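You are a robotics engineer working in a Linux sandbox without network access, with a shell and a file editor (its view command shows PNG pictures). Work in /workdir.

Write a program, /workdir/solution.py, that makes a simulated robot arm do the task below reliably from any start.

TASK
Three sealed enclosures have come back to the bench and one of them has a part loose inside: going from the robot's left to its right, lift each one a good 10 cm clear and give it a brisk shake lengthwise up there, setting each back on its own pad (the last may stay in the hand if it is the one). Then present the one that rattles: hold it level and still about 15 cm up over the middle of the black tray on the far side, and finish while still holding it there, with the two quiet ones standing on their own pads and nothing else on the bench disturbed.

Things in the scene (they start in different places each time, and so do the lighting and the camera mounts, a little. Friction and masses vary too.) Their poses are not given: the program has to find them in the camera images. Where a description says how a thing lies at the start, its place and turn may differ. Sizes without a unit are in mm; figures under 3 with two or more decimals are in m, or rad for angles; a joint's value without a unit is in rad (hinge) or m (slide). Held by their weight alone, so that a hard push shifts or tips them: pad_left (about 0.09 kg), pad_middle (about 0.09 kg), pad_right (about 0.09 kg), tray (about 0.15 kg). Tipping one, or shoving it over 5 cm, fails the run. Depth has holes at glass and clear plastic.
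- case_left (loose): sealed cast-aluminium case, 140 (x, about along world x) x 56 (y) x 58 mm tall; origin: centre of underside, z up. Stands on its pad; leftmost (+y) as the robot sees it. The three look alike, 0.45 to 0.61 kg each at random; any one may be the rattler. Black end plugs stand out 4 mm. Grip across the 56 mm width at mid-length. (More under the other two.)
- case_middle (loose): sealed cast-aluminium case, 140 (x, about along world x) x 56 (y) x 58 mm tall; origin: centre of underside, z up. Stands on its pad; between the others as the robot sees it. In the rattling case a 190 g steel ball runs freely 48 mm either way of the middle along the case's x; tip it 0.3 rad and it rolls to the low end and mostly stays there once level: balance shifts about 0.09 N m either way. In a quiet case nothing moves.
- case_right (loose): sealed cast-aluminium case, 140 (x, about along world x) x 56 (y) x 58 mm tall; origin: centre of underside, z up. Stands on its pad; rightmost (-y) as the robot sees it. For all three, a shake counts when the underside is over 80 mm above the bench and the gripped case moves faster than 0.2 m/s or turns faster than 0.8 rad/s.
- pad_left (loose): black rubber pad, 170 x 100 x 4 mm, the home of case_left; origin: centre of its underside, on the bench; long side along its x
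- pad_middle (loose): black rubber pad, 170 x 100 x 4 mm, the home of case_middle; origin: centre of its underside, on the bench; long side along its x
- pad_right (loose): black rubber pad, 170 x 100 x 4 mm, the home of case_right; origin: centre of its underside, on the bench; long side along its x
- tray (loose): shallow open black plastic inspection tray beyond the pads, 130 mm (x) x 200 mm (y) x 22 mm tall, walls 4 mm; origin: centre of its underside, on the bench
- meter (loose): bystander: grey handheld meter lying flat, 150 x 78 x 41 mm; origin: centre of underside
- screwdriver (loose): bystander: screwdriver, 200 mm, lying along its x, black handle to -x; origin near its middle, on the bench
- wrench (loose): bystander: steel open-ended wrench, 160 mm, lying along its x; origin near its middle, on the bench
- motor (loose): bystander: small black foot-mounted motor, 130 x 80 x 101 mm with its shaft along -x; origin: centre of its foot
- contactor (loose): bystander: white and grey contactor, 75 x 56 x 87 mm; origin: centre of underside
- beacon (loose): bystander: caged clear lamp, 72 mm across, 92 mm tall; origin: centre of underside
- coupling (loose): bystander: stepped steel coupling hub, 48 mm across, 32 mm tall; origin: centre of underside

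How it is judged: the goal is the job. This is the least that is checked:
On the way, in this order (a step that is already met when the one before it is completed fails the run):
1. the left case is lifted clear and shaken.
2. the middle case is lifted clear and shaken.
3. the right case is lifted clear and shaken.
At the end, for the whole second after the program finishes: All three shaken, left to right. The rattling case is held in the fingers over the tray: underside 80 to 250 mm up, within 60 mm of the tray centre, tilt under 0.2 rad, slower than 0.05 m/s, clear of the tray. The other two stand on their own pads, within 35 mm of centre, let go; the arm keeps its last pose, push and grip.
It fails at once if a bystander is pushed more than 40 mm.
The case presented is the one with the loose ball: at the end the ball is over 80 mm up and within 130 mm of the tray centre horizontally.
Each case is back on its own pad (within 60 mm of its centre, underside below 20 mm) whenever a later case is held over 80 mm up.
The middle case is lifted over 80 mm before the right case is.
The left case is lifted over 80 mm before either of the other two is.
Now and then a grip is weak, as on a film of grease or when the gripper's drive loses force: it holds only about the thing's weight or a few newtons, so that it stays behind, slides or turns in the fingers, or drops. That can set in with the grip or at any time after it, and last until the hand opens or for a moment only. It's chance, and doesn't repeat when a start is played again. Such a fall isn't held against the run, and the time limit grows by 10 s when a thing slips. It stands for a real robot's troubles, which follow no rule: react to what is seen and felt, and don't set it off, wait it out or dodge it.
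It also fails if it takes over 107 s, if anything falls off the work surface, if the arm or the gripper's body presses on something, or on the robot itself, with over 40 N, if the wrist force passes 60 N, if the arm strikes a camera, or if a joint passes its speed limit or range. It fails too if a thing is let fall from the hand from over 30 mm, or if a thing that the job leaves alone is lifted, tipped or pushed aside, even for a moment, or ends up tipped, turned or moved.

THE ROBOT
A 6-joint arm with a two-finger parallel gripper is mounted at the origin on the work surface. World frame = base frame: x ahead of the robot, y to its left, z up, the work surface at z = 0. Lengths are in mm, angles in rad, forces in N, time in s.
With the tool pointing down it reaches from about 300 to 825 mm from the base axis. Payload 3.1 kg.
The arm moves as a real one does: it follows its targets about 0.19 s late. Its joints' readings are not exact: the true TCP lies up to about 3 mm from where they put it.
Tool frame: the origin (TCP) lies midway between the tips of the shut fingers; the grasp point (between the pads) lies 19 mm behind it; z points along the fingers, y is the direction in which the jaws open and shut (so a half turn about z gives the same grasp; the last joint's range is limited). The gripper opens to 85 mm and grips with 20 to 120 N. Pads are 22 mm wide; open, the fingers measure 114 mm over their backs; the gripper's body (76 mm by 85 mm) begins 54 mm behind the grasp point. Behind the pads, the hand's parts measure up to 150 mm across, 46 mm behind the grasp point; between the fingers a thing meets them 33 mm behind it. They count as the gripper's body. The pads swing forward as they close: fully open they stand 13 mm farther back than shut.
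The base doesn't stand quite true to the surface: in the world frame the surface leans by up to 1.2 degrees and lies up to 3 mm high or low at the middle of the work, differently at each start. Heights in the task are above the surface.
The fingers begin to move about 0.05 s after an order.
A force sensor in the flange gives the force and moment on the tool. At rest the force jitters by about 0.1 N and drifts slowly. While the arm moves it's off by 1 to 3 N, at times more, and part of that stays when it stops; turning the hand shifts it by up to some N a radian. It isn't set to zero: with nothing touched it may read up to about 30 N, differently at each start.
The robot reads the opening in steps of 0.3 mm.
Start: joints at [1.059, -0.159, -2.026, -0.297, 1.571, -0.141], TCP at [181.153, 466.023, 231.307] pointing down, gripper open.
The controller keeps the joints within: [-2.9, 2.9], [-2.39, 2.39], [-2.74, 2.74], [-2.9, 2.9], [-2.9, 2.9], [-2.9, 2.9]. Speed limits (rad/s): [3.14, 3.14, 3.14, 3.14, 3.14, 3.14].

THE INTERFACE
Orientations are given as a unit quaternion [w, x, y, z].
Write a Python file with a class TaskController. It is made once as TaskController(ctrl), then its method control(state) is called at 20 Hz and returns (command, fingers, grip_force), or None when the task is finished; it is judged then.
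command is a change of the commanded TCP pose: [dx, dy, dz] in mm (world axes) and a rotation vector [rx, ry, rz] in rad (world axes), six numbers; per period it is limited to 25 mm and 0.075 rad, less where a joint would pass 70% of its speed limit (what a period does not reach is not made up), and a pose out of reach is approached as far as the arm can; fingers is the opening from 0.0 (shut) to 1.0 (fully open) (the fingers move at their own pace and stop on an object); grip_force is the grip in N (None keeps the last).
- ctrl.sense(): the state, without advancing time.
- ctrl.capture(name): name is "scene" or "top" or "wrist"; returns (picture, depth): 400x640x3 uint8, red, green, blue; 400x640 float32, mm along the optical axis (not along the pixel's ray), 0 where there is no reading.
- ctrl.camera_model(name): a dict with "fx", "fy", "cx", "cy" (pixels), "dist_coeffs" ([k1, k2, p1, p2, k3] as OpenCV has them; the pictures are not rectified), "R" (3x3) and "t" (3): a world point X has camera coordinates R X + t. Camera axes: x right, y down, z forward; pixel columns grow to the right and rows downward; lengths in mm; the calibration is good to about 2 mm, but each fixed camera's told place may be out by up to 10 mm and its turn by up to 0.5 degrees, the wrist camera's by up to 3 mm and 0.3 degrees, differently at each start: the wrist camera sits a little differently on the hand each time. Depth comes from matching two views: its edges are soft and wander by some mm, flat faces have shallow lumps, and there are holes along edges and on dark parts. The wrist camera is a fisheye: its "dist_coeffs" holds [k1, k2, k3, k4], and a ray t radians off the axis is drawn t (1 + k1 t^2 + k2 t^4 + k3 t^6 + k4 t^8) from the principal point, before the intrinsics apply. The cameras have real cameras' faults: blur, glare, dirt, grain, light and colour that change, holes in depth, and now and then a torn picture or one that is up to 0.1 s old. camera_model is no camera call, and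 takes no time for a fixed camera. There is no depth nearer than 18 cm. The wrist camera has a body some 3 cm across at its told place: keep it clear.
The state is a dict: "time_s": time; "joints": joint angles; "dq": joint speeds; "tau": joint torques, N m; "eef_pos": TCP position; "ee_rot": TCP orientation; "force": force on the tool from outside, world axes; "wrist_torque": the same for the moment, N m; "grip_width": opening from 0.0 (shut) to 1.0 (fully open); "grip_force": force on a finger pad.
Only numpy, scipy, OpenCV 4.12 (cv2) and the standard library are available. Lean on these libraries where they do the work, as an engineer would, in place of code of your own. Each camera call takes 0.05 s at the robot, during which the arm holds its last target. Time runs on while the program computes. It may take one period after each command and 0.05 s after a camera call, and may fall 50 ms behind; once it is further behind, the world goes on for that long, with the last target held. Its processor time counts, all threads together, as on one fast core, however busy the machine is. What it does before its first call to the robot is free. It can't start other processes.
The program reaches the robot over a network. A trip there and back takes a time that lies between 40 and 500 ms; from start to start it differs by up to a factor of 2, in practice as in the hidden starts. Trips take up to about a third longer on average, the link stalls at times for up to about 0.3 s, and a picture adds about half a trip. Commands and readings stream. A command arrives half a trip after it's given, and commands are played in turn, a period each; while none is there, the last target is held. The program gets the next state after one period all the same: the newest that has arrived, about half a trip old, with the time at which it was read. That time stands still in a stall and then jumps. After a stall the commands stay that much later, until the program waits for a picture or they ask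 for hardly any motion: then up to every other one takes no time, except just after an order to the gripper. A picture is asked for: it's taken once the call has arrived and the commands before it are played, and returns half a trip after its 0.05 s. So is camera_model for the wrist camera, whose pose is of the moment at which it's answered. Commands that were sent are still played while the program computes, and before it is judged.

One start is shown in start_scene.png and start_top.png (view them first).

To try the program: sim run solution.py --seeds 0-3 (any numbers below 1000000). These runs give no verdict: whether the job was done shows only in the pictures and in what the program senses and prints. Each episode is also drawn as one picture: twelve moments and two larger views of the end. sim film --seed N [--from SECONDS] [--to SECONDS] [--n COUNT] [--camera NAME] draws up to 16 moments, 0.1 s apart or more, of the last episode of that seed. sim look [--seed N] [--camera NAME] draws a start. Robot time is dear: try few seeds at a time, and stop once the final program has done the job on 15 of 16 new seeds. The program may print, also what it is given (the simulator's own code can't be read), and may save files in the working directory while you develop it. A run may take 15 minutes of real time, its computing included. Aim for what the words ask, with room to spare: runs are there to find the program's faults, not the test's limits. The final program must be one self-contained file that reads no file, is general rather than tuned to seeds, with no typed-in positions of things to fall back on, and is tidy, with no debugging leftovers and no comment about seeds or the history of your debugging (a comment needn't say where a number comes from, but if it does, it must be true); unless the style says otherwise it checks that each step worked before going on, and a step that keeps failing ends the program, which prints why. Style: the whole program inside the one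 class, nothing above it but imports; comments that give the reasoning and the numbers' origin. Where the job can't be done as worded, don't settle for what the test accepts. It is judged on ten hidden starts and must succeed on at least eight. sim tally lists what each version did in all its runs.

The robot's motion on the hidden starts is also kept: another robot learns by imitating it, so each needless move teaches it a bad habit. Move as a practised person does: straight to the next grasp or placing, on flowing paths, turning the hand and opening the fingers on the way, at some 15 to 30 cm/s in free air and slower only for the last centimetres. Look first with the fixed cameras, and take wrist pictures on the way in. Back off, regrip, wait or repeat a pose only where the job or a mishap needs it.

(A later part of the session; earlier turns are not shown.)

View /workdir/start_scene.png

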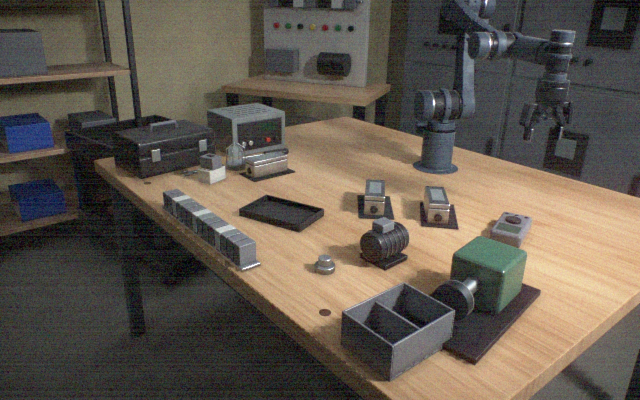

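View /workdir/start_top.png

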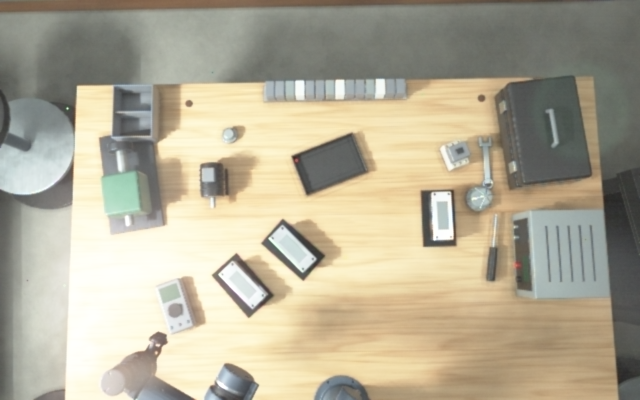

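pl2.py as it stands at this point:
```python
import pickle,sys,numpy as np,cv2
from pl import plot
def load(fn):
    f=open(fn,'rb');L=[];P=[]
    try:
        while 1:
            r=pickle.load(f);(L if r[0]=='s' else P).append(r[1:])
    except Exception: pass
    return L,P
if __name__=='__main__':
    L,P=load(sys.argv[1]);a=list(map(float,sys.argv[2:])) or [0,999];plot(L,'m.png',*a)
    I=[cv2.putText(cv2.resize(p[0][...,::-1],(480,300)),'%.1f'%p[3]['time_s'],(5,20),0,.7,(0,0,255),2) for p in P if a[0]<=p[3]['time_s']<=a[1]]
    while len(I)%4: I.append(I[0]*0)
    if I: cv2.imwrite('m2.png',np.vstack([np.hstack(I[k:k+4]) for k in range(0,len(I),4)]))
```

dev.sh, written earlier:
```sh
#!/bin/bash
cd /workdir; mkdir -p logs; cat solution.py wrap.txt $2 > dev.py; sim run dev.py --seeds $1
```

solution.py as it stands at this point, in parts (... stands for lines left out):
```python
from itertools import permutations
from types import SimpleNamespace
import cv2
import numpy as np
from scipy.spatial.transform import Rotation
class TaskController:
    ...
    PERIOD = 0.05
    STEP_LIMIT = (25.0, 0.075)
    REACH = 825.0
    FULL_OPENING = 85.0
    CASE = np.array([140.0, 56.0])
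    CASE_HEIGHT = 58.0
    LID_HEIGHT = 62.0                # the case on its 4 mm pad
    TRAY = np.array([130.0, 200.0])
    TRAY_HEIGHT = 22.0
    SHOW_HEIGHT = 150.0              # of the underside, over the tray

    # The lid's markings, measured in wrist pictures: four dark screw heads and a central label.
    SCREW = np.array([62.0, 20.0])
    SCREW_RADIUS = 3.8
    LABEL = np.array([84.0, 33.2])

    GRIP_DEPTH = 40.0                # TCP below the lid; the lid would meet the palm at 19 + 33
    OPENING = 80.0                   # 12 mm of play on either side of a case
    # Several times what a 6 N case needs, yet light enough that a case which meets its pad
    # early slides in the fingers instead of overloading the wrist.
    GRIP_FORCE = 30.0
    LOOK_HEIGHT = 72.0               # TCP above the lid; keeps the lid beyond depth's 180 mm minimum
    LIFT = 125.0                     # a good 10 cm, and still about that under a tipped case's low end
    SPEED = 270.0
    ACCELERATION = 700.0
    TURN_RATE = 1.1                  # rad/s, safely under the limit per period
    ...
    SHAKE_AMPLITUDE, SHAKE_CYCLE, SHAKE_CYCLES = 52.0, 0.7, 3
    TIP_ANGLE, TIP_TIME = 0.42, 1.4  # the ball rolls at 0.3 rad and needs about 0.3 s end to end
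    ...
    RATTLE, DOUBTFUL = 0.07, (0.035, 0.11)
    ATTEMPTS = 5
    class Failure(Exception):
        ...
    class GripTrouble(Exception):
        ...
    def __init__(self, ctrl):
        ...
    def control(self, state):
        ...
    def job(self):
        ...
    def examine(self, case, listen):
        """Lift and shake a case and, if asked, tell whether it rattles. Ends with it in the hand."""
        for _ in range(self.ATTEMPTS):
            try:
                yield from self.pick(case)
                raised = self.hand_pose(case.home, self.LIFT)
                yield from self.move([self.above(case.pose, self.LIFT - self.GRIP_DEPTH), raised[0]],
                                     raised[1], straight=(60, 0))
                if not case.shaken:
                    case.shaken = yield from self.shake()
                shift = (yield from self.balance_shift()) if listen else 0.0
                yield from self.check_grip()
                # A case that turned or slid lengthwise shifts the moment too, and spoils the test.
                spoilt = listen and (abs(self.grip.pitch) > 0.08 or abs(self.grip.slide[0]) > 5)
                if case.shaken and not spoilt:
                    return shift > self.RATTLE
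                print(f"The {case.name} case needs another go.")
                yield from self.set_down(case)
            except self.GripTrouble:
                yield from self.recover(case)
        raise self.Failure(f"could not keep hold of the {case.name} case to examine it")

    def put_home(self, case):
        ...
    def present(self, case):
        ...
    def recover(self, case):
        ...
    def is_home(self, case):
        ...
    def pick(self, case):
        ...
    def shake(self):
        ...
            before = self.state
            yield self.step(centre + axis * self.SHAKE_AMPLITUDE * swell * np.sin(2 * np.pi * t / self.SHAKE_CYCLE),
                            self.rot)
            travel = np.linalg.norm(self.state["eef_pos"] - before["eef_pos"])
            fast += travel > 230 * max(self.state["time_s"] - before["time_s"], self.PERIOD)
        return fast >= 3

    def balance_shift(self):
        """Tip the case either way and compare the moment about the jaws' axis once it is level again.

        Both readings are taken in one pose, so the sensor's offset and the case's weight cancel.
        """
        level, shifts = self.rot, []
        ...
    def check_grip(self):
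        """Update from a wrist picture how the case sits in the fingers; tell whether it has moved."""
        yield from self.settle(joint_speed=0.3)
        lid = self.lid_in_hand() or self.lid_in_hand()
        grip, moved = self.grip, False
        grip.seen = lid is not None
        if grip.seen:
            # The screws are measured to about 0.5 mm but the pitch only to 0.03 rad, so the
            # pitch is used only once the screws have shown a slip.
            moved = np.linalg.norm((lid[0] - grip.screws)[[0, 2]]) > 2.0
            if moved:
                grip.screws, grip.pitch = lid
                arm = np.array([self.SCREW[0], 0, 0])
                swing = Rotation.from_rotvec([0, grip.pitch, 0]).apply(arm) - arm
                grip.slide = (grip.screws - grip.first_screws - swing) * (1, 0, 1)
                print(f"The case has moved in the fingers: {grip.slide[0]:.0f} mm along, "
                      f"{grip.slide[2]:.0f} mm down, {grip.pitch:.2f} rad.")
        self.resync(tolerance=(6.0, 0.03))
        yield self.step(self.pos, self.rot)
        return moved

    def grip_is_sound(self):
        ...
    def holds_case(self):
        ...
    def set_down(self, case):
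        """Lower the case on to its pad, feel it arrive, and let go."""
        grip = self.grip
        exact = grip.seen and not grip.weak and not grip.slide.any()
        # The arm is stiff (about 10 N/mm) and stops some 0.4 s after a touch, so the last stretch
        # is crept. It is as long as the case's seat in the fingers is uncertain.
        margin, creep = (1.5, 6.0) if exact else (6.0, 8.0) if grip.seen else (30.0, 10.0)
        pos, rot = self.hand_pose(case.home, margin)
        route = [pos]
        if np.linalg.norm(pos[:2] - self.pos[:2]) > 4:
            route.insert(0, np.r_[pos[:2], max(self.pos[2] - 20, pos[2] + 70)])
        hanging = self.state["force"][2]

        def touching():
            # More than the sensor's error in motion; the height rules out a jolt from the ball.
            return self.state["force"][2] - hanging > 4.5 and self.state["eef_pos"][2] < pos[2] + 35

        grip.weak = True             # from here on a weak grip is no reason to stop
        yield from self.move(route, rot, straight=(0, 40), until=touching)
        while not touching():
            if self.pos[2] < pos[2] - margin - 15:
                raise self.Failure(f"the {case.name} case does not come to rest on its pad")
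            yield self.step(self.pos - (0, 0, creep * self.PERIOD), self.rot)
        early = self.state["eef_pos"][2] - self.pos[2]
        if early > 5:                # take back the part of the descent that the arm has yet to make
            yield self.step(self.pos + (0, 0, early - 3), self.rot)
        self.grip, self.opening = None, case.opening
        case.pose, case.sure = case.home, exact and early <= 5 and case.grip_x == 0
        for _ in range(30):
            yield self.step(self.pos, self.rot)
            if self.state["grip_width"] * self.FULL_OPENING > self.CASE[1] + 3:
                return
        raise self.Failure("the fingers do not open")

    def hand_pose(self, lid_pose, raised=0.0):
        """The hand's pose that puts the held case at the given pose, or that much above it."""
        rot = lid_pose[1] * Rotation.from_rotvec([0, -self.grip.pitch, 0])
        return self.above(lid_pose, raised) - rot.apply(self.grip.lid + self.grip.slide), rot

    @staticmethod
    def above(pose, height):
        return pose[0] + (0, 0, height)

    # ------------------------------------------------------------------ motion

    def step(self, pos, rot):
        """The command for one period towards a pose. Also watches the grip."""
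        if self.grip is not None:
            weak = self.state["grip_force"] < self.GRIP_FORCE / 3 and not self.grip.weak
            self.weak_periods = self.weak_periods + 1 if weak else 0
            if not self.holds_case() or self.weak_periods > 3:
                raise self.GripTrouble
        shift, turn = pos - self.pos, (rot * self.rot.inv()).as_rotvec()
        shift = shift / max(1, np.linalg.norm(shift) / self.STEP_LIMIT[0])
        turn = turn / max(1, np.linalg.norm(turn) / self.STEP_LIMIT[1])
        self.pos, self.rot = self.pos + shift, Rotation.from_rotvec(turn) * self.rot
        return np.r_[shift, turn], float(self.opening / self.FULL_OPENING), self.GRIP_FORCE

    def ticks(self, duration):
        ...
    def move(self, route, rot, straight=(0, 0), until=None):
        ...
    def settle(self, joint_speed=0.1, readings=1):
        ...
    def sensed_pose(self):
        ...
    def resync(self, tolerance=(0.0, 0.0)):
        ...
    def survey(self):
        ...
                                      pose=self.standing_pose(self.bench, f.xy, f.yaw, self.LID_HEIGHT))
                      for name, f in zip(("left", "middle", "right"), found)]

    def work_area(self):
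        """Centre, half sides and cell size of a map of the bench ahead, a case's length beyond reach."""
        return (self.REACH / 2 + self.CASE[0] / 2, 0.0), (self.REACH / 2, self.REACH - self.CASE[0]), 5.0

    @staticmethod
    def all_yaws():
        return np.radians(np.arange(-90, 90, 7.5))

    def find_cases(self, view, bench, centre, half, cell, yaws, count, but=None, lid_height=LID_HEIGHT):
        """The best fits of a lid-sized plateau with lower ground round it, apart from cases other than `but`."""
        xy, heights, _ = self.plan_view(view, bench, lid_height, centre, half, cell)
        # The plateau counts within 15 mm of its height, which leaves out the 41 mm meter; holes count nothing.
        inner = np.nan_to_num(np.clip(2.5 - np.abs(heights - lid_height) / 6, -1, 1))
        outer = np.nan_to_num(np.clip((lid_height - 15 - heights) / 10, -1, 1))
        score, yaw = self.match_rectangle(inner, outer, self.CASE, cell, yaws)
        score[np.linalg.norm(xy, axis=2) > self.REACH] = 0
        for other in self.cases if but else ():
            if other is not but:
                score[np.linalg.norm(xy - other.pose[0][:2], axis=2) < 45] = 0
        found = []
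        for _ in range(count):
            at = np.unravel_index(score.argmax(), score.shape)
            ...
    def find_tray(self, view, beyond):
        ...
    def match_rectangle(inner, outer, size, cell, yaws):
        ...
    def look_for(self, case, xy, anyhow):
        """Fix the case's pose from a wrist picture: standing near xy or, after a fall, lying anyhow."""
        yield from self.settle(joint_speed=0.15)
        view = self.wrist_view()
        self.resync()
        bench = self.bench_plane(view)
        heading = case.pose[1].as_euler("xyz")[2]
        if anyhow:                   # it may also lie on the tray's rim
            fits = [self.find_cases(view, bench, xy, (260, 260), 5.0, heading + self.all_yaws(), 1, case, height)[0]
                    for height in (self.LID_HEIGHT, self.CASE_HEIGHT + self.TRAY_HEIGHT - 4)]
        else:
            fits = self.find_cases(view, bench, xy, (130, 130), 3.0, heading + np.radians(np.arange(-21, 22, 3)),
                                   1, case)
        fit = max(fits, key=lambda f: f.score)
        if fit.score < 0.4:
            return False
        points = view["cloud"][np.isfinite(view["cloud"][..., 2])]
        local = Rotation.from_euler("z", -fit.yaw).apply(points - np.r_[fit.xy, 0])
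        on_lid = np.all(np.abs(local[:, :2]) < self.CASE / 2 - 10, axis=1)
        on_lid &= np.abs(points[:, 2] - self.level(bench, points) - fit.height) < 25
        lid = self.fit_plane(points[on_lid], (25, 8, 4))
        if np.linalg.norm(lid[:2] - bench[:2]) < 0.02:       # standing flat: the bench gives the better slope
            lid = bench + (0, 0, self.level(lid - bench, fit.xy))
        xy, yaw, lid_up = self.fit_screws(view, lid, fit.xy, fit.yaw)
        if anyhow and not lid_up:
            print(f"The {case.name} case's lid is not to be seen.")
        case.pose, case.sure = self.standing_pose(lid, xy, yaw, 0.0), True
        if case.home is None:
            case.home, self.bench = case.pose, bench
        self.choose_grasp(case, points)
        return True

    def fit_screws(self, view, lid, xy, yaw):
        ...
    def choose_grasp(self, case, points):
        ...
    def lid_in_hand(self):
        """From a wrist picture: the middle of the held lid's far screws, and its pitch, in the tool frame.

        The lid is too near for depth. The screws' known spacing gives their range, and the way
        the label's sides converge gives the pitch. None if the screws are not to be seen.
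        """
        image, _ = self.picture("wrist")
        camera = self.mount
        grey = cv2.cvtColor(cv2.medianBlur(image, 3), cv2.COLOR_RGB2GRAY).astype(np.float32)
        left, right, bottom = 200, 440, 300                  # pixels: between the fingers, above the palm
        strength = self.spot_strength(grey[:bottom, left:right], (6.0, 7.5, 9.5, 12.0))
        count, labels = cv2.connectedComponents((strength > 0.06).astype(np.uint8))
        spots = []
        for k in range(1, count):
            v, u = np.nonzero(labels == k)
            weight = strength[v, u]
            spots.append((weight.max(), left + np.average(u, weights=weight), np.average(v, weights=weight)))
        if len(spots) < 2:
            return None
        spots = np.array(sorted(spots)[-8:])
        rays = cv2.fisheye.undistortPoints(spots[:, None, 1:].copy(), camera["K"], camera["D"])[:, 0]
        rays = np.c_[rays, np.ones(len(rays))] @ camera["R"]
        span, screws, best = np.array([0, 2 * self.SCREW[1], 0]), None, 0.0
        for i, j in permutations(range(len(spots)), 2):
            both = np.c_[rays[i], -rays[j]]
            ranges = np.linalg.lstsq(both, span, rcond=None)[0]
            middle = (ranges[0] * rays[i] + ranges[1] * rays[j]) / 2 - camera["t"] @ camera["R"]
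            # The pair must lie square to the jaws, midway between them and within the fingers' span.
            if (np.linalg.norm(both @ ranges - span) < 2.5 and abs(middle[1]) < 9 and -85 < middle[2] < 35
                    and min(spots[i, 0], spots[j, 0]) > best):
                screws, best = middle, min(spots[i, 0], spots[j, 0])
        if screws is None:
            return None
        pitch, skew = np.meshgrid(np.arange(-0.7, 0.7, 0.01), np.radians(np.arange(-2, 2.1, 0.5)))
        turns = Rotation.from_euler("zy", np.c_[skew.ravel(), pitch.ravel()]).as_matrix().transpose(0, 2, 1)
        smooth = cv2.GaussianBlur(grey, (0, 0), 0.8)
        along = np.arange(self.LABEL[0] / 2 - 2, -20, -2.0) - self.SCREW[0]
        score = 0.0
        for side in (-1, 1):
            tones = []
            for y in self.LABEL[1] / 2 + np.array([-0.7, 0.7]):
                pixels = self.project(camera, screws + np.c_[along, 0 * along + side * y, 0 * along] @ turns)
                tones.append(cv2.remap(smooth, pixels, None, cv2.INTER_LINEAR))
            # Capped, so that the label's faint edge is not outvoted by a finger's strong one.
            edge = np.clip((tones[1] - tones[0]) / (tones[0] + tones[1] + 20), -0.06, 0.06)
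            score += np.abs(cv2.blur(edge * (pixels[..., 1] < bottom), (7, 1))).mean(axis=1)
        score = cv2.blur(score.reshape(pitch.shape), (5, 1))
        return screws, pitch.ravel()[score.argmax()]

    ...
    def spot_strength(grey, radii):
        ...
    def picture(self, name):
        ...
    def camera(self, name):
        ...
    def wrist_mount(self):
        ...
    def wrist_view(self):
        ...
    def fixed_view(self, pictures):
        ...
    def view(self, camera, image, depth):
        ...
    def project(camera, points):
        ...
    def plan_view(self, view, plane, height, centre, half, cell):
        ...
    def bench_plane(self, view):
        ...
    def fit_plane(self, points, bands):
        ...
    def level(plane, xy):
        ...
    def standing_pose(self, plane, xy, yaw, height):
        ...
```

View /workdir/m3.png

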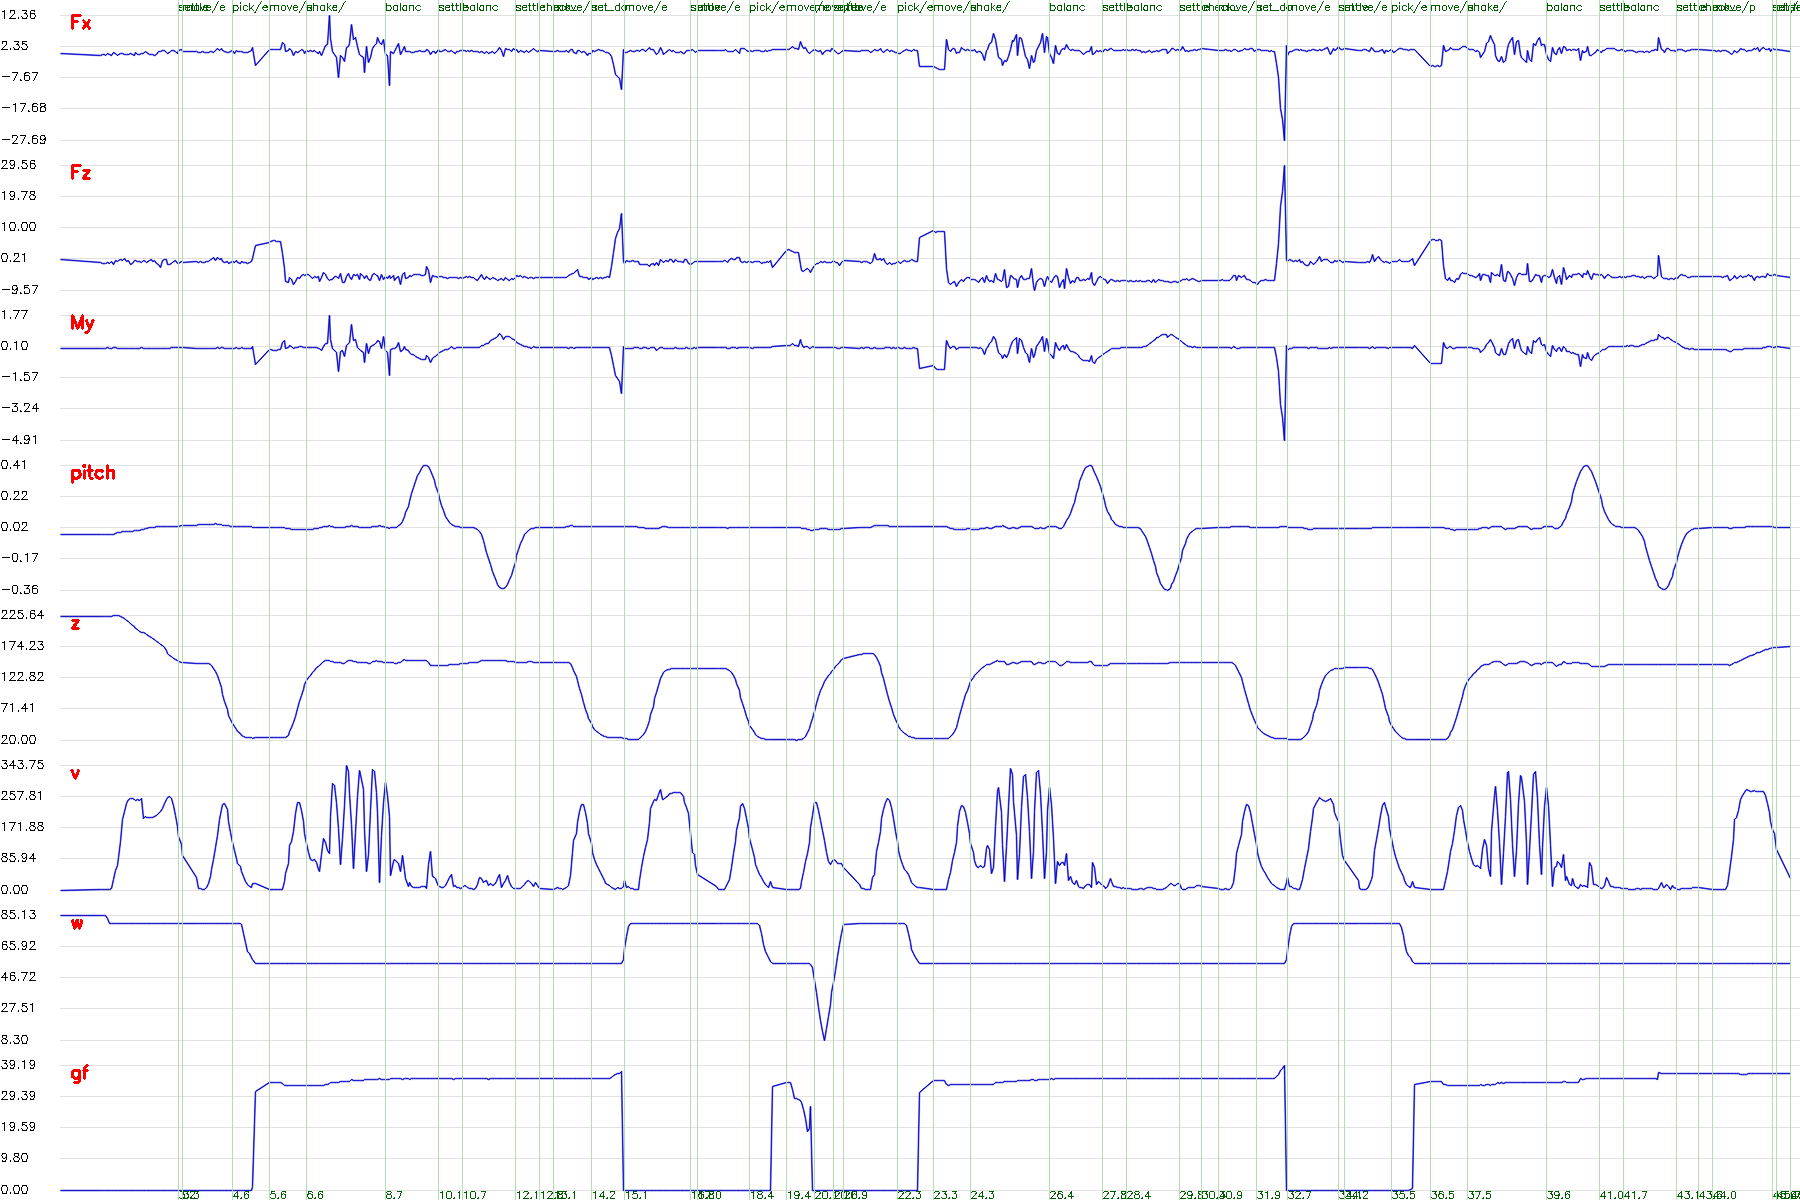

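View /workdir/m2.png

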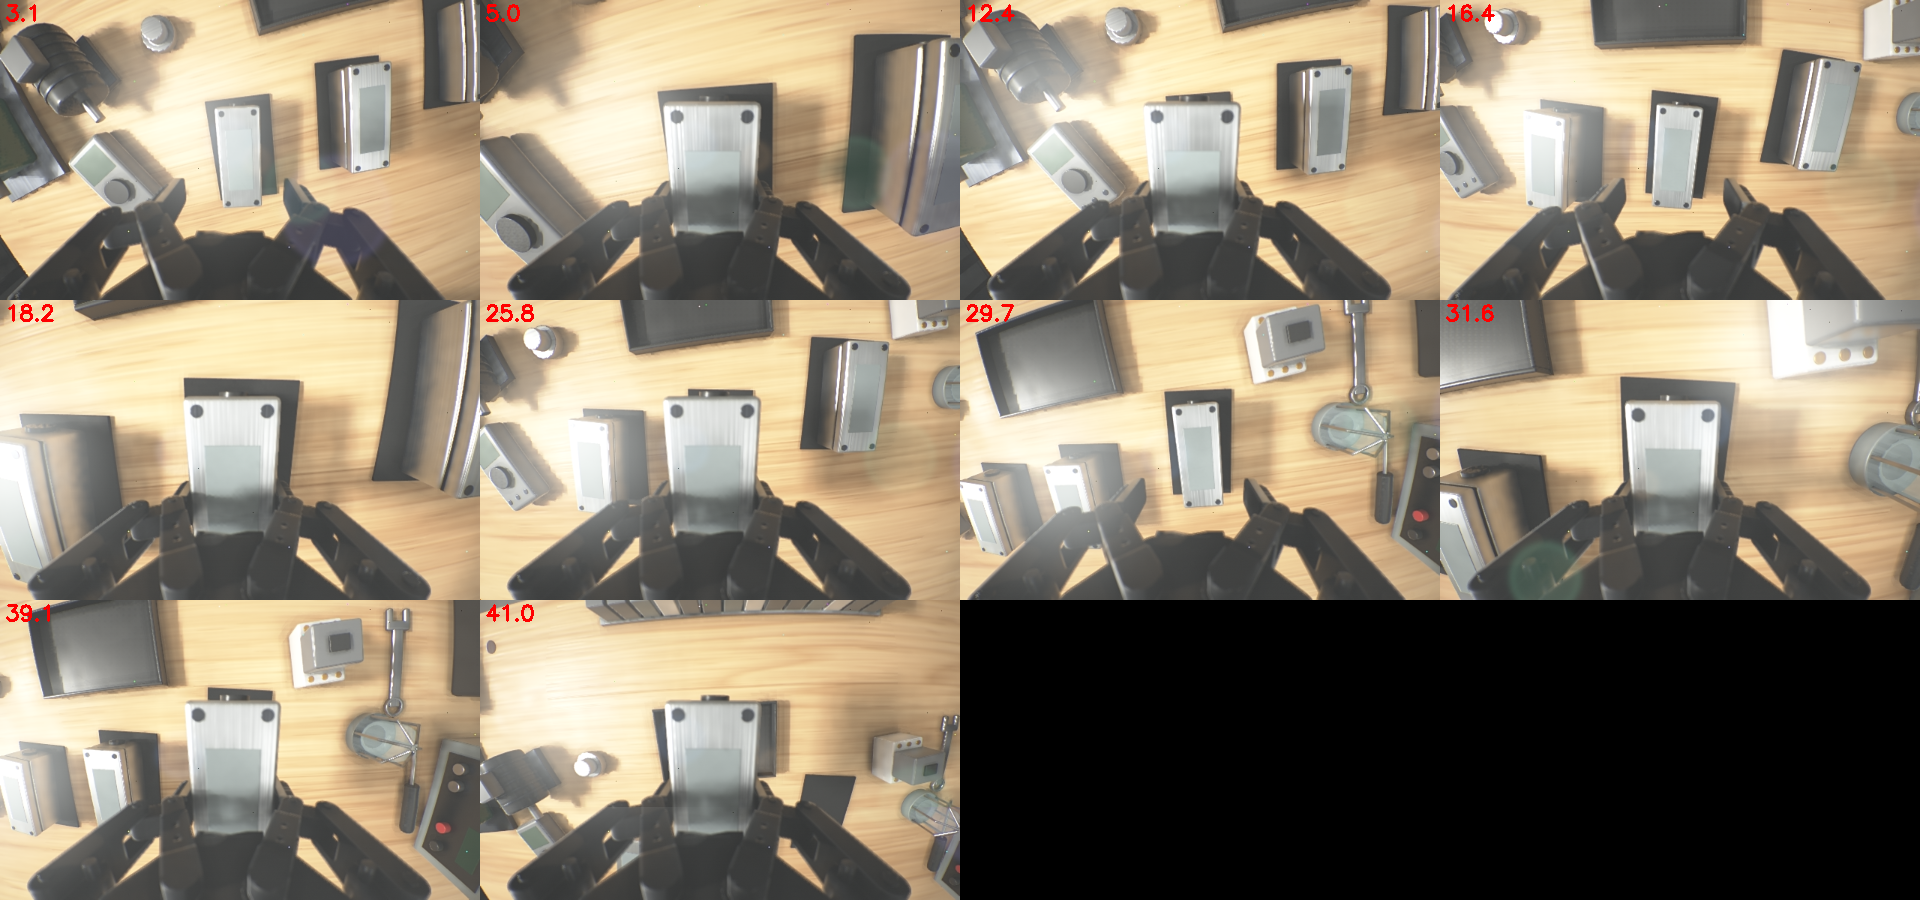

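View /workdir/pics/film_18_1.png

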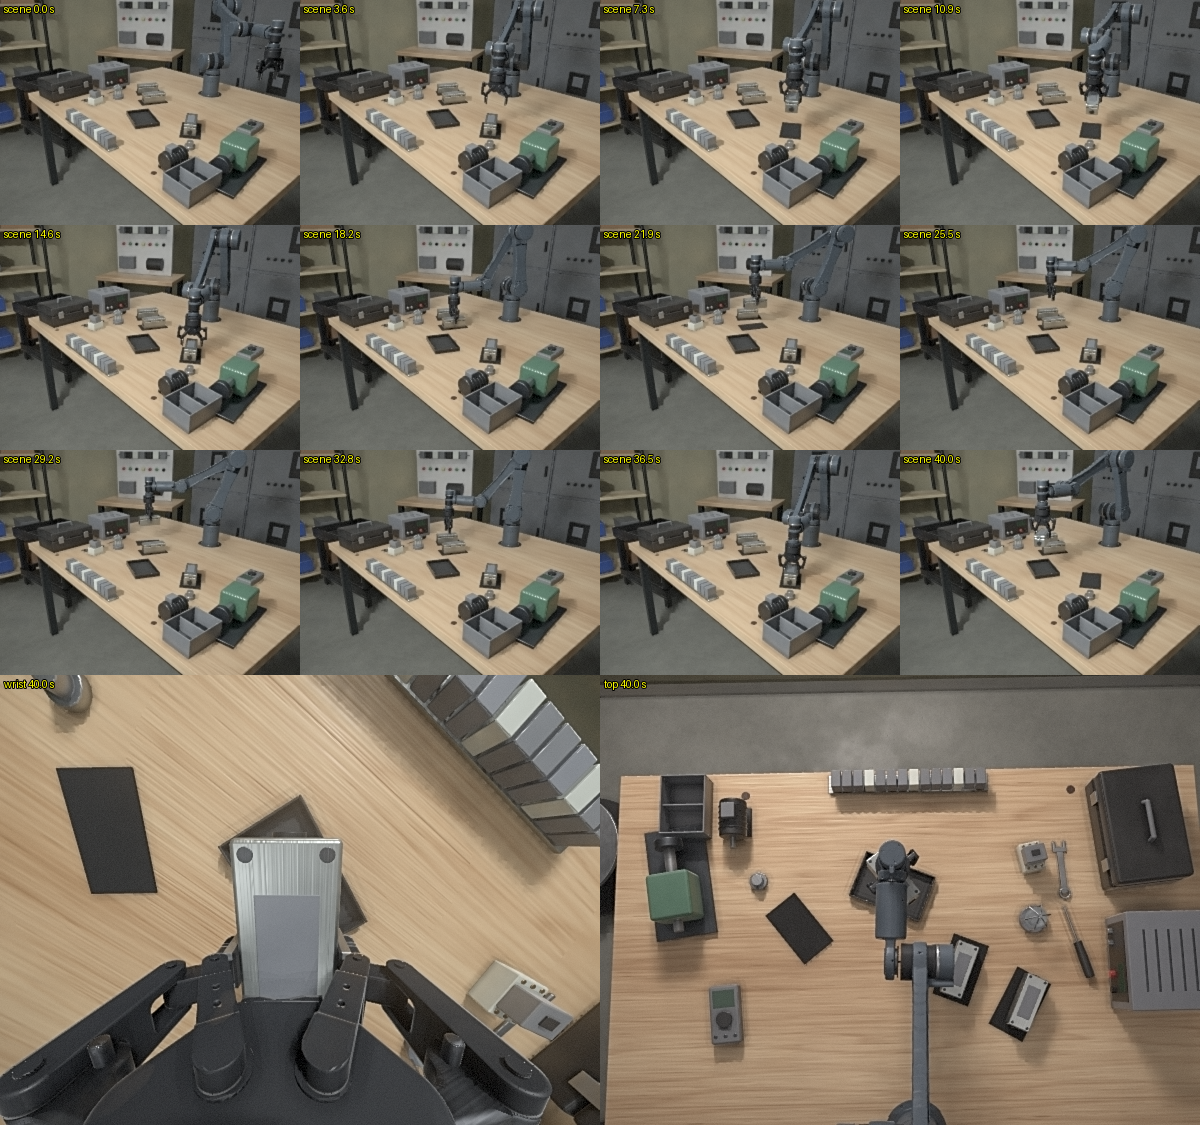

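```bash
cd /workdir; cat > t4.py <<'E'
import sys,glob,numpy as np
from pl2 import load
np.set_printoptions(precision=1,suppress=True,linewidth=200)
for fn in sys.argv[1:]:
    L,P=load(fn);print(fn)
    for i in range(1,len(L)):
        tag,s,p,q=L[i]
        if tag.startswith('move/e') and L[i-1][0].startswith('pick'): pk=(p[2],s['eef_pos'][2])
        if s['grip_width']*85>58 and L[i-1][1]['grip_width']*85<=58 and 'set_down' in L[i-3][0]:
            f0=L[i-25][1]['force']
            print(' pick cmd %.1f sens %.1f'%pk)
            print('   cmd ',np.array([l[2][2] for l in L[i-18:i]]));print('   sens',np.array([l[1]['eef_pos'][2] for l in L[i-18:i]]));print('   F   ',np.array([np.linalg.norm(l[1]['force']-f0) for l in L[i-18:i]]))
    for im,d,m,s in P:
        if s['grip_width']>.8:
            k=max(i for i,l in enumerate(L) if l[1]['time_s']<s['time_s']-.01)
            print(' look',round(s['time_s'],2),'dq %.3f'%abs(s['dq']).max(),'before',round(L[k][1]['time_s'],2),L[k][1]['eef_pos']-s['eef_pos'],'later',L[k+4][1]['eef_pos']-s['eef_pos'])
E
python3 t4.py logs/*.pk
```

```text
logs/92163295_10547.pk
 pick cmd 26.0 sens 25.3
   cmd  [27.3 26.3 26.  25.7 25.4 25.1 24.8 24.5 24.2 23.9 23.6 23.3 23.  22.7 22.7 22.7 22.7 22.7]
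   sens [53.8 47.9 43.1 39.  35.6 32.8 30.6 29.  27.9 27.1 26.5 25.9 25.4 25.4 25.4 25.4 25.3 25.3]
   F    [ 0.7  1.3  1.1  0.5  1.   0.5  0.7  0.7  1.1  0.6  1.   1.   1.3  2.9  5.4  9.5 12.  14.8]
 pick cmd 28.5 sens 27.8
   cmd  [31.1 29.7 28.7 28.4 28.1 27.8 27.5 27.2 26.9 26.6 26.3 26.  25.7 25.4 25.4 25.4 25.4 25.4]
   sens [62.5 55.4 49.7 45.  41.3 38.3 35.7 33.3 31.7 30.5 29.7 29.  28.4 27.9 27.8 27.8 27.8 27.8]
   F    [ 2.3  2.7  1.9  2.   2.2  2.3  2.   2.3  2.1  1.6  1.7  1.8  2.   1.7  7.6 12.5 16.9 20.2]
 pick cmd 31.1 sens 31.7
   cmd  [43.4 39.6 36.7 34.4 32.7 31.3 30.3 29.9 29.5 29.1 28.7 28.3 27.9 31.5 31.5 31.5 31.5 31.5]
   sens [109.5  97.3  85.7  75.4  66.6  59.3  53.3  48.5  44.6  41.5  38.9  36.5  34.9  34.5  34.   33.6  33.3  33.1]
   F    [ 0.8  1.4  0.9  0.1  0.6  0.3  0.4  0.9  0.7  0.7  1.   0.7  4.7 10.2  9.9 10.7 13.  12.2]
 look 3.3 dq 0.028 before 3.09 [-6.   0.5  1.5] later [ 1.   0.3 -0.1]
 look 16.82 dq 0.030 before 16.62 [2.2 4.7 0.4] later [-0.1  0.  -0.1]
 look 25.55 dq 0.034 before 25.34 [ 2.6  5.  -0.5] later [ 0.2 -1.   0.5]
logs/92163295_10552.pk
 pick cmd 23.6 sens 23.5
   cmd  [23.5 23.2 22.9 22.6 22.3 22.  21.7 21.4 21.1 20.8 20.5 20.2 20.2 20.2 20.2 20.2 20.2 20.2]
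   sens [47.1 42.  37.8 34.4 31.9 29.1 27.6 26.  25.3 24.4 23.9 23.7 23.6 23.6 23.6 23.6 23.5 23.2]
   F    [ 2.7  3.2  3.   2.7  2.8  2.6  2.7  2.7  2.5  2.5  2.6  2.2  7.1 13.4 14.9 16.7 22.7  3.1]
 pick cmd 22.2 sens 22.7
   cmd  [21.3 21.  20.7 20.4 20.1 19.8 19.5 19.2 18.9 18.6 18.3 18.  18.  18.  18.  18.  18.  18. ]
   sens [52.1 45.8 40.7 36.6 33.3 30.7 28.5 26.7 25.4 24.5 23.8 23.2 22.9 22.8 22.8 22.8 22.7 22.3]
   F    [ 1.5  1.9  2.3  1.4  1.   1.   0.7  1.1  0.8  1.   1.   1.3  6.  13.6 29.1 35.2 45.9  5.8]
 look 3.6 dq 0.016 before 3.27 [-10.7   6.7   1.8] later [ 0.7 -0.3  0. ]
 look 17.32 dq 0.010 before 16.99 [2.2 3.6 0.1] later [-0.1  0.1 -0. ]
 look 21.19 dq 0.008 before 20.87 [-0.7  0.1 -6.2] later [0.2 0.3 0.7]
 look 34.53 dq 0.012 before 34.22 [-0.8  8.9 -0.6] later [ 0.3 -0.2  0.2]
logs/92163296_10549.pk
 pick cmd 25.6 sens 25.1
   cmd  [25.9 25.6 25.3 25.  24.7 24.4 24.1 23.8 23.5 23.2 22.9 22.6 22.3 22.3 22.3 22.3 22.3 22.3]
   sens [54.2 47.2 42.4 38.6 35.9 32.7 30.6 28.9 27.9 26.9 26.2 25.6 25.2 25.1 25.1 25.1 25.1 25.1]
   F    [ 2.4  1.9  2.1  2.   1.5  1.9  2.   1.9  1.8  1.4  1.6  1.8  0.8  5.7  8.2 12.  16.  19.5]
 pick cmd 23.6 sens 23.0
   cmd  [23.9 23.6 23.3 23.  22.7 22.4 22.1 21.8 21.5 21.2 20.9 20.6 20.3 20.3 20.3 20.3 20.3 20.3]
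   sens [52.  45.9 40.9 36.9 33.2 31.  28.4 26.8 25.7 25.  24.3 23.6 23.1 23.  23.  23.  23.  23. ]
   F    [ 2.   1.6  1.9  1.8  1.9  1.8  1.7  1.8  1.4  1.4  1.2  1.1  1.3  6.9  9.2 13.2 16.  19.3]
 look 3.1 dq 0.018 before 2.79 [-9.   4.1  2.2] later [ 0.6  0.1 -0. ]
 look 16.39 dq 0.012 before 16.09 [ 0.   4.5 -0.4] later [-0.  -0.1  0. ]
 look 29.71 dq 0.012 before 29.41 [-3.7  6.4 -0.5] later [0.6 0.3 0.1]
```

```bash
cd /workdir; python3 - <<'E'
s=open('solution.py').read()
s=s.replace('''            v, u = np.nonzero(labels == k)
            weight = strength[v, u]
            spots.append((weight.max(), left + np.average(u, weights=weight), np.average(v, weights=weight)))
        if len(spots) < 2:
            return None
        spots = np.array(sorted(spots)[-8:])
''','''            _, peak, _, (u, v) = cv2.minMaxLoc(strength, (labels == k).astype(np.uint8))
            spots.append((peak, left + u, v))
        if len(spots) < 2:
            return None
        spots = np.array([(peak, *self.spot_centre(grey, u, v, peak)) for peak, u, v in sorted(spots)[-8:]])
''')
s=s.replace('''    @staticmethod
    def spot_strength''','''    @staticmethod
    def spot_centre(grey, u, v, strength):
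        """A dark spot's centre to a fraction of a pixel: the centroid of what is darker than half way."""
        zoom, half = 3, 16
        patch = cv2.resize(cv2.getRectSubPix(grey, (2 * half + 1,) * 2, (u, v)), None, fx=zoom, fy=zoom)
        middle = len(patch) // 2
        core = cv2.blur(patch, (5 * zoom,) * 2)[middle, middle]
        _, labels = cv2.connectedComponents((patch < core * (1 + 0.5 * strength / (1 - strength))).astype(np.uint8))
        offset = (np.argwhere(labels == labels[middle, middle]).mean(axis=0) - middle) / zoom
        return (u + offset[1], v + offset[0]) if np.abs(offset).max() < 3 else (u, v)

    @staticmethod
    def spot_strength''')
s=s.replace("        score = cv2.blur(score.reshape(pitch.shape), (5, 1))\n","        score = cv2.blur(score.reshape(pitch.shape), (5, 1))\n").replace("[84.0, 33.2]","[84.0, 34.0]")
open('solution.py','w').write(s)
E
cat > t5.py <<'E'
import pickle,glob,numpy as np,cv2,sys
from solution import *
from pl2 import load
np.set_printoptions(precision=1,suppress=True,linewidth=200)
T=TaskController(None);D=[]
log,pics=pickle.load(open('data/h8.pk','rb'))
for (tag,im,d,m,s),tr in zip(pics,(0,0,0,-.2,.15,-.25,.09,.39)):
    R=Rotation.from_quat(s['ee_rot'],scalar_first=True)
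    if tag=='go': mt=dict(name='wrist',K=np.array([[m['fx'],0,m['cx']],[0,m['fy'],m['cy']],[0,0,1]]),D=m['dist_coeffs'],R=m['R']@R.as_matrix(),t=m['t']+m['R']@s['eef_pos'])
    else: D.append((im,mt,tr))
for f in sorted(glob.glob('logs/*.pk'))[:3]:
    D+=[(im,m,0) for im,d,m,s in load(f)[1] if .6<s['grip_width']<.7]
out=[]
for im,T.mount,tr in D:
    T.picture=lambda n:(im,None);row=[]
    for w in (33.6,34,34.4):
        T.LABEL=np.array([84,w]);r=T.lid_in_hand();row.append(round(float(r[1]-tr),2))
    print(r[0],tr,row)
    G=np.dstack(np.meshgrid(np.arange(-34,34,.33),np.arange(10,-85,-.5)))[...,::-1]
    px=T.project(T.mount,r[0]+np.dstack([G,0*G[...,0]])@Rotation.from_rotvec([0,tr,0]).as_matrix().T);o=cv2.remap(im,px,None,1)[...,::-1].copy()
    for y in(-17,17,-28,28):o[::8,int(round((y+34)/.33))]=(0,0,255)
    out.append(o)
while len(out)%8:out.append(out[0]*0)
cv2.imwrite('m.png',np.vstack([np.hstack(out[k:k+8]) for k in range(0,len(out),8)]))
E
python3 t5.py
```

View /workdir/m.png

```text
[ 59.1  -2.1 -40.8] 0 [0.06, 0.08, 0.09]
[ 61.4  -0.4 -30.4] 0 [0.01, 0.03, 0.06]
[ 61.5  -0.2 -25.5] -0.2 [0.05, 0.06, 0.09]
[ 58.7  -0.5 -52. ] 0.15 [-0.02, 0.0, 0.01]
[ 60.   -0.6 -15.2] -0.25 [0.03, 0.05, 0.05]
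[ 38.3  -0.7 -49.8] 0.09 [0.04, 0.05, 0.09]
[ 71.1  -0.4 -66.8] 0.39 [-0.04, -0.02, -0.01]
[ 59.2  -1.7 -40. ] 0 [-0.03, 0.01, 0.03]
[ 59.2  -1.7 -39.9] 0 [-0.02, -0.01, 0.03]
[ 61.8  -1.2 -39.6] 0 [-0.02, 0.0, 0.01]
[ 61.9  -1.2 -39.6] 0 [0.0, 0.01, 0.01]
[ 59.1  -0.6 -37.1] 0 [-0.02, 0.01, 0.03]
[ 59.1  -0.6 -37.1] 0 [-0.01, 0.01, 0.03]
[ 61.8  -1.5 -39.1] 0 [-0.01, 0.0, 0.02]
[ 61.8  -1.4 -38.9] 0 [0.0, 0.01, 0.03]
[ 57.6   0.9 -38.5] 0 [0.02, 0.05, 0.06]
[ 57.6   0.9 -38.5] 0 [0.03, 0.05, 0.06]
[ 62.    0.8 -38.9] 0 [0.06, 0.08, 0.09]
[ 60.6   0.5 -36.6] 0 [0.05, 0.06, 0.08]
[ 60.6   0.5 -36.5] 0 [-0.02, 0.02, 0.03]
[ 59.8   1.  -38.2] 0 [0.0, 0.02, 0.04]
[ 59.9   1.  -38.2] 0 [0.01, 0.03, 0.05]
[ 59.9   1.  -38. ] 0 [0.0, 0.02, 0.04]
[ 59.1   0.9 -39.6] 0 [0.04, 0.06, 0.02]
[ 59.1   0.9 -39.5] 0 [-0.01, 0.01, 0.03]
[ 62.2   0.9 -39.3] 0 [-0.03, 0.0, 0.02]
[ 62.2   0.9 -39.1] 0 [-0.15, -0.14, -0.12]
[ 59.8   1.4 -38.2] 0 [-0.06, -0.04, -0.01]
[ 59.9   1.4 -38.1] 0 [-0.05, -0.02, -0.01]
[ 59.9   1.4 -38.1] 0 [-0.05, -0.02, 0.0]
```

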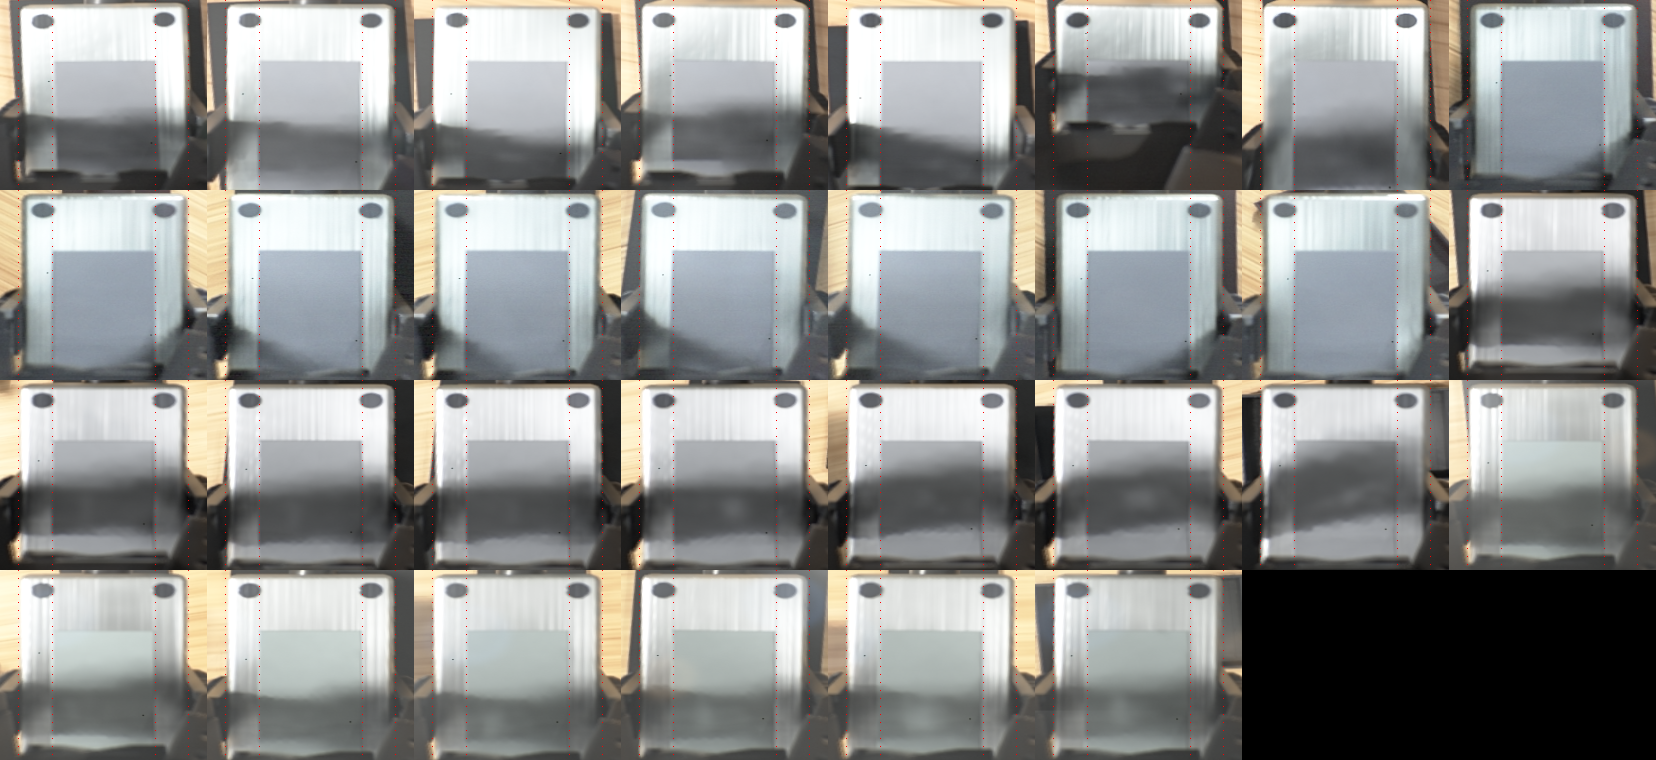

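```bash
cd /workdir; python3 - <<'E'
s=open('solution.py').read()
def rep(a,b):
    global s
    assert s.count(a)==1,a
    s=s.replace(a,b)
rep("[84.0, 34.0]","[84.0, 33.6]")
rep("smooth = cv2.GaussianBlur(grey, (0, 0), 0.8)","smooth = cv2.GaussianBlur(image.astype(np.float32), (0, 0), 0.8)")
rep('''            # Capped, so that the label's faint edge is not outvoted by a finger's strong one.
            edge = np.clip((tones[1] - tones[0]) / (tones[0] + tones[1] + 20), -0.06, 0.06)
            score += np.abs(cv2.blur(edge * (pixels[..., 1] < bottom), (7, 1))).mean(axis=1)
''','''            # The label is darker than the lid in at least one colour. The step is capped, so that
            # this faint edge is not outvoted by a finger's strong one.
            edge = np.clip(((tones[1] - tones[0]) / (tones[0] + tones[1] + 20)).max(axis=2), -0.01, 0.06)
            score += (edge * (pixels[..., 1] < bottom)).mean(axis=1)
''')
rep('''            # The screws are measured to about 0.5 mm but the pitch only to 0.03 rad, so the
            # pitch is used only once the screws have shown a slip.
            moved = np.linalg.norm((lid[0] - grip.screws)[[0, 2]]) > 2.0
            if moved:
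                grip.screws, grip.pitch = lid
''','''            # The screws repeat to about 0.3 mm but the pitch is only good to 0.05 rad, so the
            # pitch is believed no further than the screws' travel makes likely.
            travel = np.linalg.norm((lid[0] - grip.screws)[[0, 2]])
            moved = travel > 1.5
            if moved:
                grip.screws = lid[0]
                grip.pitch += np.clip(lid[1] - grip.pitch, -travel / 35, travel / 35)
''')
rep("self.settle(joint_speed=0.15)","self.settle(joint_speed=0.08)")
a=s.index("        # The arm is stiff (about");b=s.index("        pos, rot = self.hand_pose(case.home, margin)")
s=s[:a]+'''        # The last stretch is crept, and is as long as the case's seat in the fingers is uncertain.
        margin = 0.0 if exact else 6.0 if grip.seen else 30.0
'''+s[b:]
rep('''            yield self.step(self.pos - (0, 0, creep * self.PERIOD), self.rot)
        early = self.state["eef_pos"][2] - self.pos[2]
''','''            # The arm is stiff (about 10 N/mm) and a touch is heard of half a second late. Keeping
            # the command within 3.5 mm of the arm bounds the force, however slow the link is.
            lead = self.state["eef_pos"][2] - self.pos[2]
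            resting = np.abs(self.state["dq"]).max() < 0.01 and lead < 8
            yield self.step(self.pos - (0, 0, 0.35 if lead < 3.5 else 0.1 if resting else 0.0), self.rot)
        early = self.state["eef_pos"][2] - self.pos[2]
''')
rep("        while not touching():\n            if self.pos[2] < pos[2] - margin - 15:","        deadline = self.state[\"time_s\"] + 15\n        while not touching():\n            if self.pos[2] < pos[2] - margin - 15 or self.state[\"time_s\"] > deadline:")
open('solution.py','w').write(s)
E
python3 t5.py | awk '{print}' | cut -c1-60
cat > drop.txt <<'E'
    DROPS={('shake',1):17,('balance_shift',2):14,('present',1):3}
    def shake(s):
        s.arm('shake'); return (yield from super().shake())
    def arm(s,k):
        s.cnt=getattr(s,'cnt',{}); s.cnt[k]=s.cnt.get(k,0)+1
        if (k,s.cnt[k]) in s.DROPS: s.cd=s.DROPS[k,s.cnt[k]]
    def balance_shift(s):
        s.arm('balance_shift'); r=yield from _Base.balance_shift(s); print('shift %.3f'%r); return r
    def check_grip(s):
        if np.linalg.norm(s.pos[:2]-s.tray)<40: s.arm('present'); yield from (s.step(s.pos,s.rot) for _ in range(16))
        return (yield from super().check_grip())
    def step(s,p,r):
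        c,f,g=super().step(p,r); s.cd=getattr(s,'cd',-99)-1
        if s.cd==0: print('DROP')
        if s.cd==-20 : pass
        if -4<s.cd<=0: f=60/85
        return c,f,g
E
./dev.sh 5-6 drop.txt
```

```text
[ 59.1  -2.1 -40.8] 0 [0.06, 0.08, 0.09]
[ 61.4  -0.4 -30.4] 0 [0.01, 0.03, 0.05]
[ 61.5  -0.2 -25.5] -0.2 [0.05, 0.06, 0.09]
[ 58.7  -0.5 -52. ] 0.15 [0.03, 0.05, 0.06]
[ 60.   -0.6 -15.2] -0.25 [0.04, 0.05, 0.05]
[ 38.3  -0.7 -49.8] 0.09 [0.05, 0.06, 0.09]
[ 71.1  -0.4 -66.8] 0.39 [-0.02, 0.01, 0.02]
[ 59.2  -1.7 -40. ] 0 [-0.03, 0.01, 0.03]
[ 59.2  -1.7 -39.9] 0 [-0.02, 0.02, 0.03]
[ 61.8  -1.2 -39.6] 0 [-0.02, 0.0, 0.01]
[ 61.9  -1.2 -39.6] 0 [0.0, 0.01, 0.01]
[ 59.1  -0.6 -37.1] 0 [-0.02, 0.01, 0.03]
[ 59.1  -0.6 -37.1] 0 [-0.01, 0.02, 0.03]
[ 61.8  -1.5 -39.1] 0 [-0.01, 0.01, 0.02]
[ 61.8  -1.4 -38.9] 0 [-0.01, 0.01, 0.03]
[ 57.6   0.9 -38.5] 0 [0.0, 0.04, 0.06]
[ 57.6   0.9 -38.5] 0 [0.01, 0.04, 0.06]
[ 62.    0.8 -38.9] 0 [-0.03, -0.01, 0.02]
[ 60.6   0.5 -36.6] 0 [-0.02, 0.0, 0.02]
[ 60.6   0.5 -36.5] 0 [-0.02, 0.01, 0.03]
[ 59.8   1.  -38.2] 0 [0.0, 0.02, 0.04]
[ 59.9   1.  -38.2] 0 [0.01, 0.03, 0.05]
[ 59.9   1.  -38. ] 0 [0.0, 0.02, 0.04]
[ 59.1   0.9 -39.6] 0 [0.03, 0.05, 0.07]
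[ 59.1   0.9 -39.5] 0 [0.04, 0.06, 0.08]
[ 62.2   0.9 -39.3] 0 [-0.01, 0.01, 0.05]
[ 62.2   0.9 -39.1] 0 [-0.01, 0.02, 0.04]
[ 59.8   1.4 -38.2] 0 [0.02, 0.06, 0.09]
[ 59.9   1.4 -38.1] 0 [0.04, 0.07, 0.09]
[ 59.9   1.4 -38.1] 0 [-0.03, 0.0, 0.02]
seed 5: ran (69.68 s, 0.25 s of it while the program computed)
  peaks (forces smoothed over 0.04 s; joint_speed as a share of its limit): {'wrist_N': 14.81, 'joint_speed': 0.54}
  printed:
    /workdir/logs/92165998_14713.pk
    3.0 look left False True [429.5  213.5   64.66] [-3.12 -0.01  0.24] 0.0 40.0 80.0
    5.0   inhand (array([ 60.37,   1.26, -39.47]), 0.04)
    6.8 DROP
    7.2 The grip on the left case has gone weak: setting it down.
    7.4 The left case has slipped out: looking for it.
    8.8 NO SCREWS
    8.8 The left case's lid is not to be seen.
    8.8 look left True True [534.4  125.14  61.13] [ 3.07  0.   -0.28] 35.0 40.0 80.0
    11.2   inhand None
    23.0 shift -0.032
    23.3   inhand None
    23.6   inhand None
    30.0 look middle False True [464.5   39.    61.67] [-3.13 -0.01  0.34] 0.0 40.0 80.0
    31.9   inhand (array([ 61.59,   1.36, -39.7 ]), 0.03)
    35.7 DROP
    36.1 The grip on the middle case has gone weak: setting it down.
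    36.3 The middle case has slipped out: looking for it.
    37.5 look middle True True [484.69  48.13  62.03] [-3.13 -0.01  0.24] 0.0 40.0 80.0
    39.6   inhand (array([ 60.86,   1.43, -39.48]), 0.04)
    44.7 shift 0.130
    45.1   inhand (array([ 60.88,   1.47, -39.58]), 0.04)
    49.3 look right False True [ 583.5  -166.5    58.41] [-3.12 -0.01  0.14] 0.0 40.0 80.0
    51.2   inhand (array([ 60.65,   1.5 , -38.11]), 0.01)
    54.8   inhand (array([ 62.01,   1.45, -39.89]), 0.03)
    54.8 The case has moved in the fingers: 1 mm along, 0 mm down, 0.03 rad.
    60.6   inhand (array([ 63.05,   1.29, -39.02]), 0.03)
    62.6 DROP
    63.0 The grip on the middle case has gone weak: setting it down.
    63.1 The middle case has slipped out: looking for it.
    64.0 look middle True True [716.24 116.9   82.99] [-3.13 -0.01  0.32] 0.0 40.0 80.0
    66.0   inhand (array([ 63.17,   0.51, -31.13]), -0.01)
    68.1   inhand (array([ 63.23,   0.52, -31.01]), -0.01)
    68.2 Presenting the middle case.
seed 6: stopped at 20.75 s: the force at the wrist passed 60 N (20.75 s, 0.31 s of it while the program computed)
  peaks (forces smoothed over 0.04 s; joint_speed as a share of its limit): {'wrist_N': 60.63, 'joint_speed': 0.53}
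  printed:
    /workdir/logs/92165998_14715.pk
    3.4 look left False True [496.   145.    71.43] [-3.14  0.01  0.05] 0.0 40.0 80.0
    5.3   inhand (array([ 60.5 ,   1.24, -37.24]), -0.01)
    7.1 DROP
    7.5 The grip on the left case has gone weak: setting it down.
    7.7 The left case has slipped out: looking for it.
    9.1 NO SCREWS
    9.1 The left case's lid is not to be seen.
    9.1 look left True True [524.82  41.27  64.52] [-3.13  0.01  0.18] 0.0 40.0 66.0
    11.3   inhand None
    18.9 shift -0.001
    19.2   inhand None
    19.5   inhand (array([ 28.28,   2.96, -71.39]), 0.51)
    19.5 The case has moved in the fingers: -26 mm along, -1 mm down, 0.51 rad.
    19.6 The left case needs another go.
seed 5 drawn, picture: /workdir/pics/film_20_5.png
seed 6 drawn, picture: /workdir/pics/film_20_6.png
2 run
```

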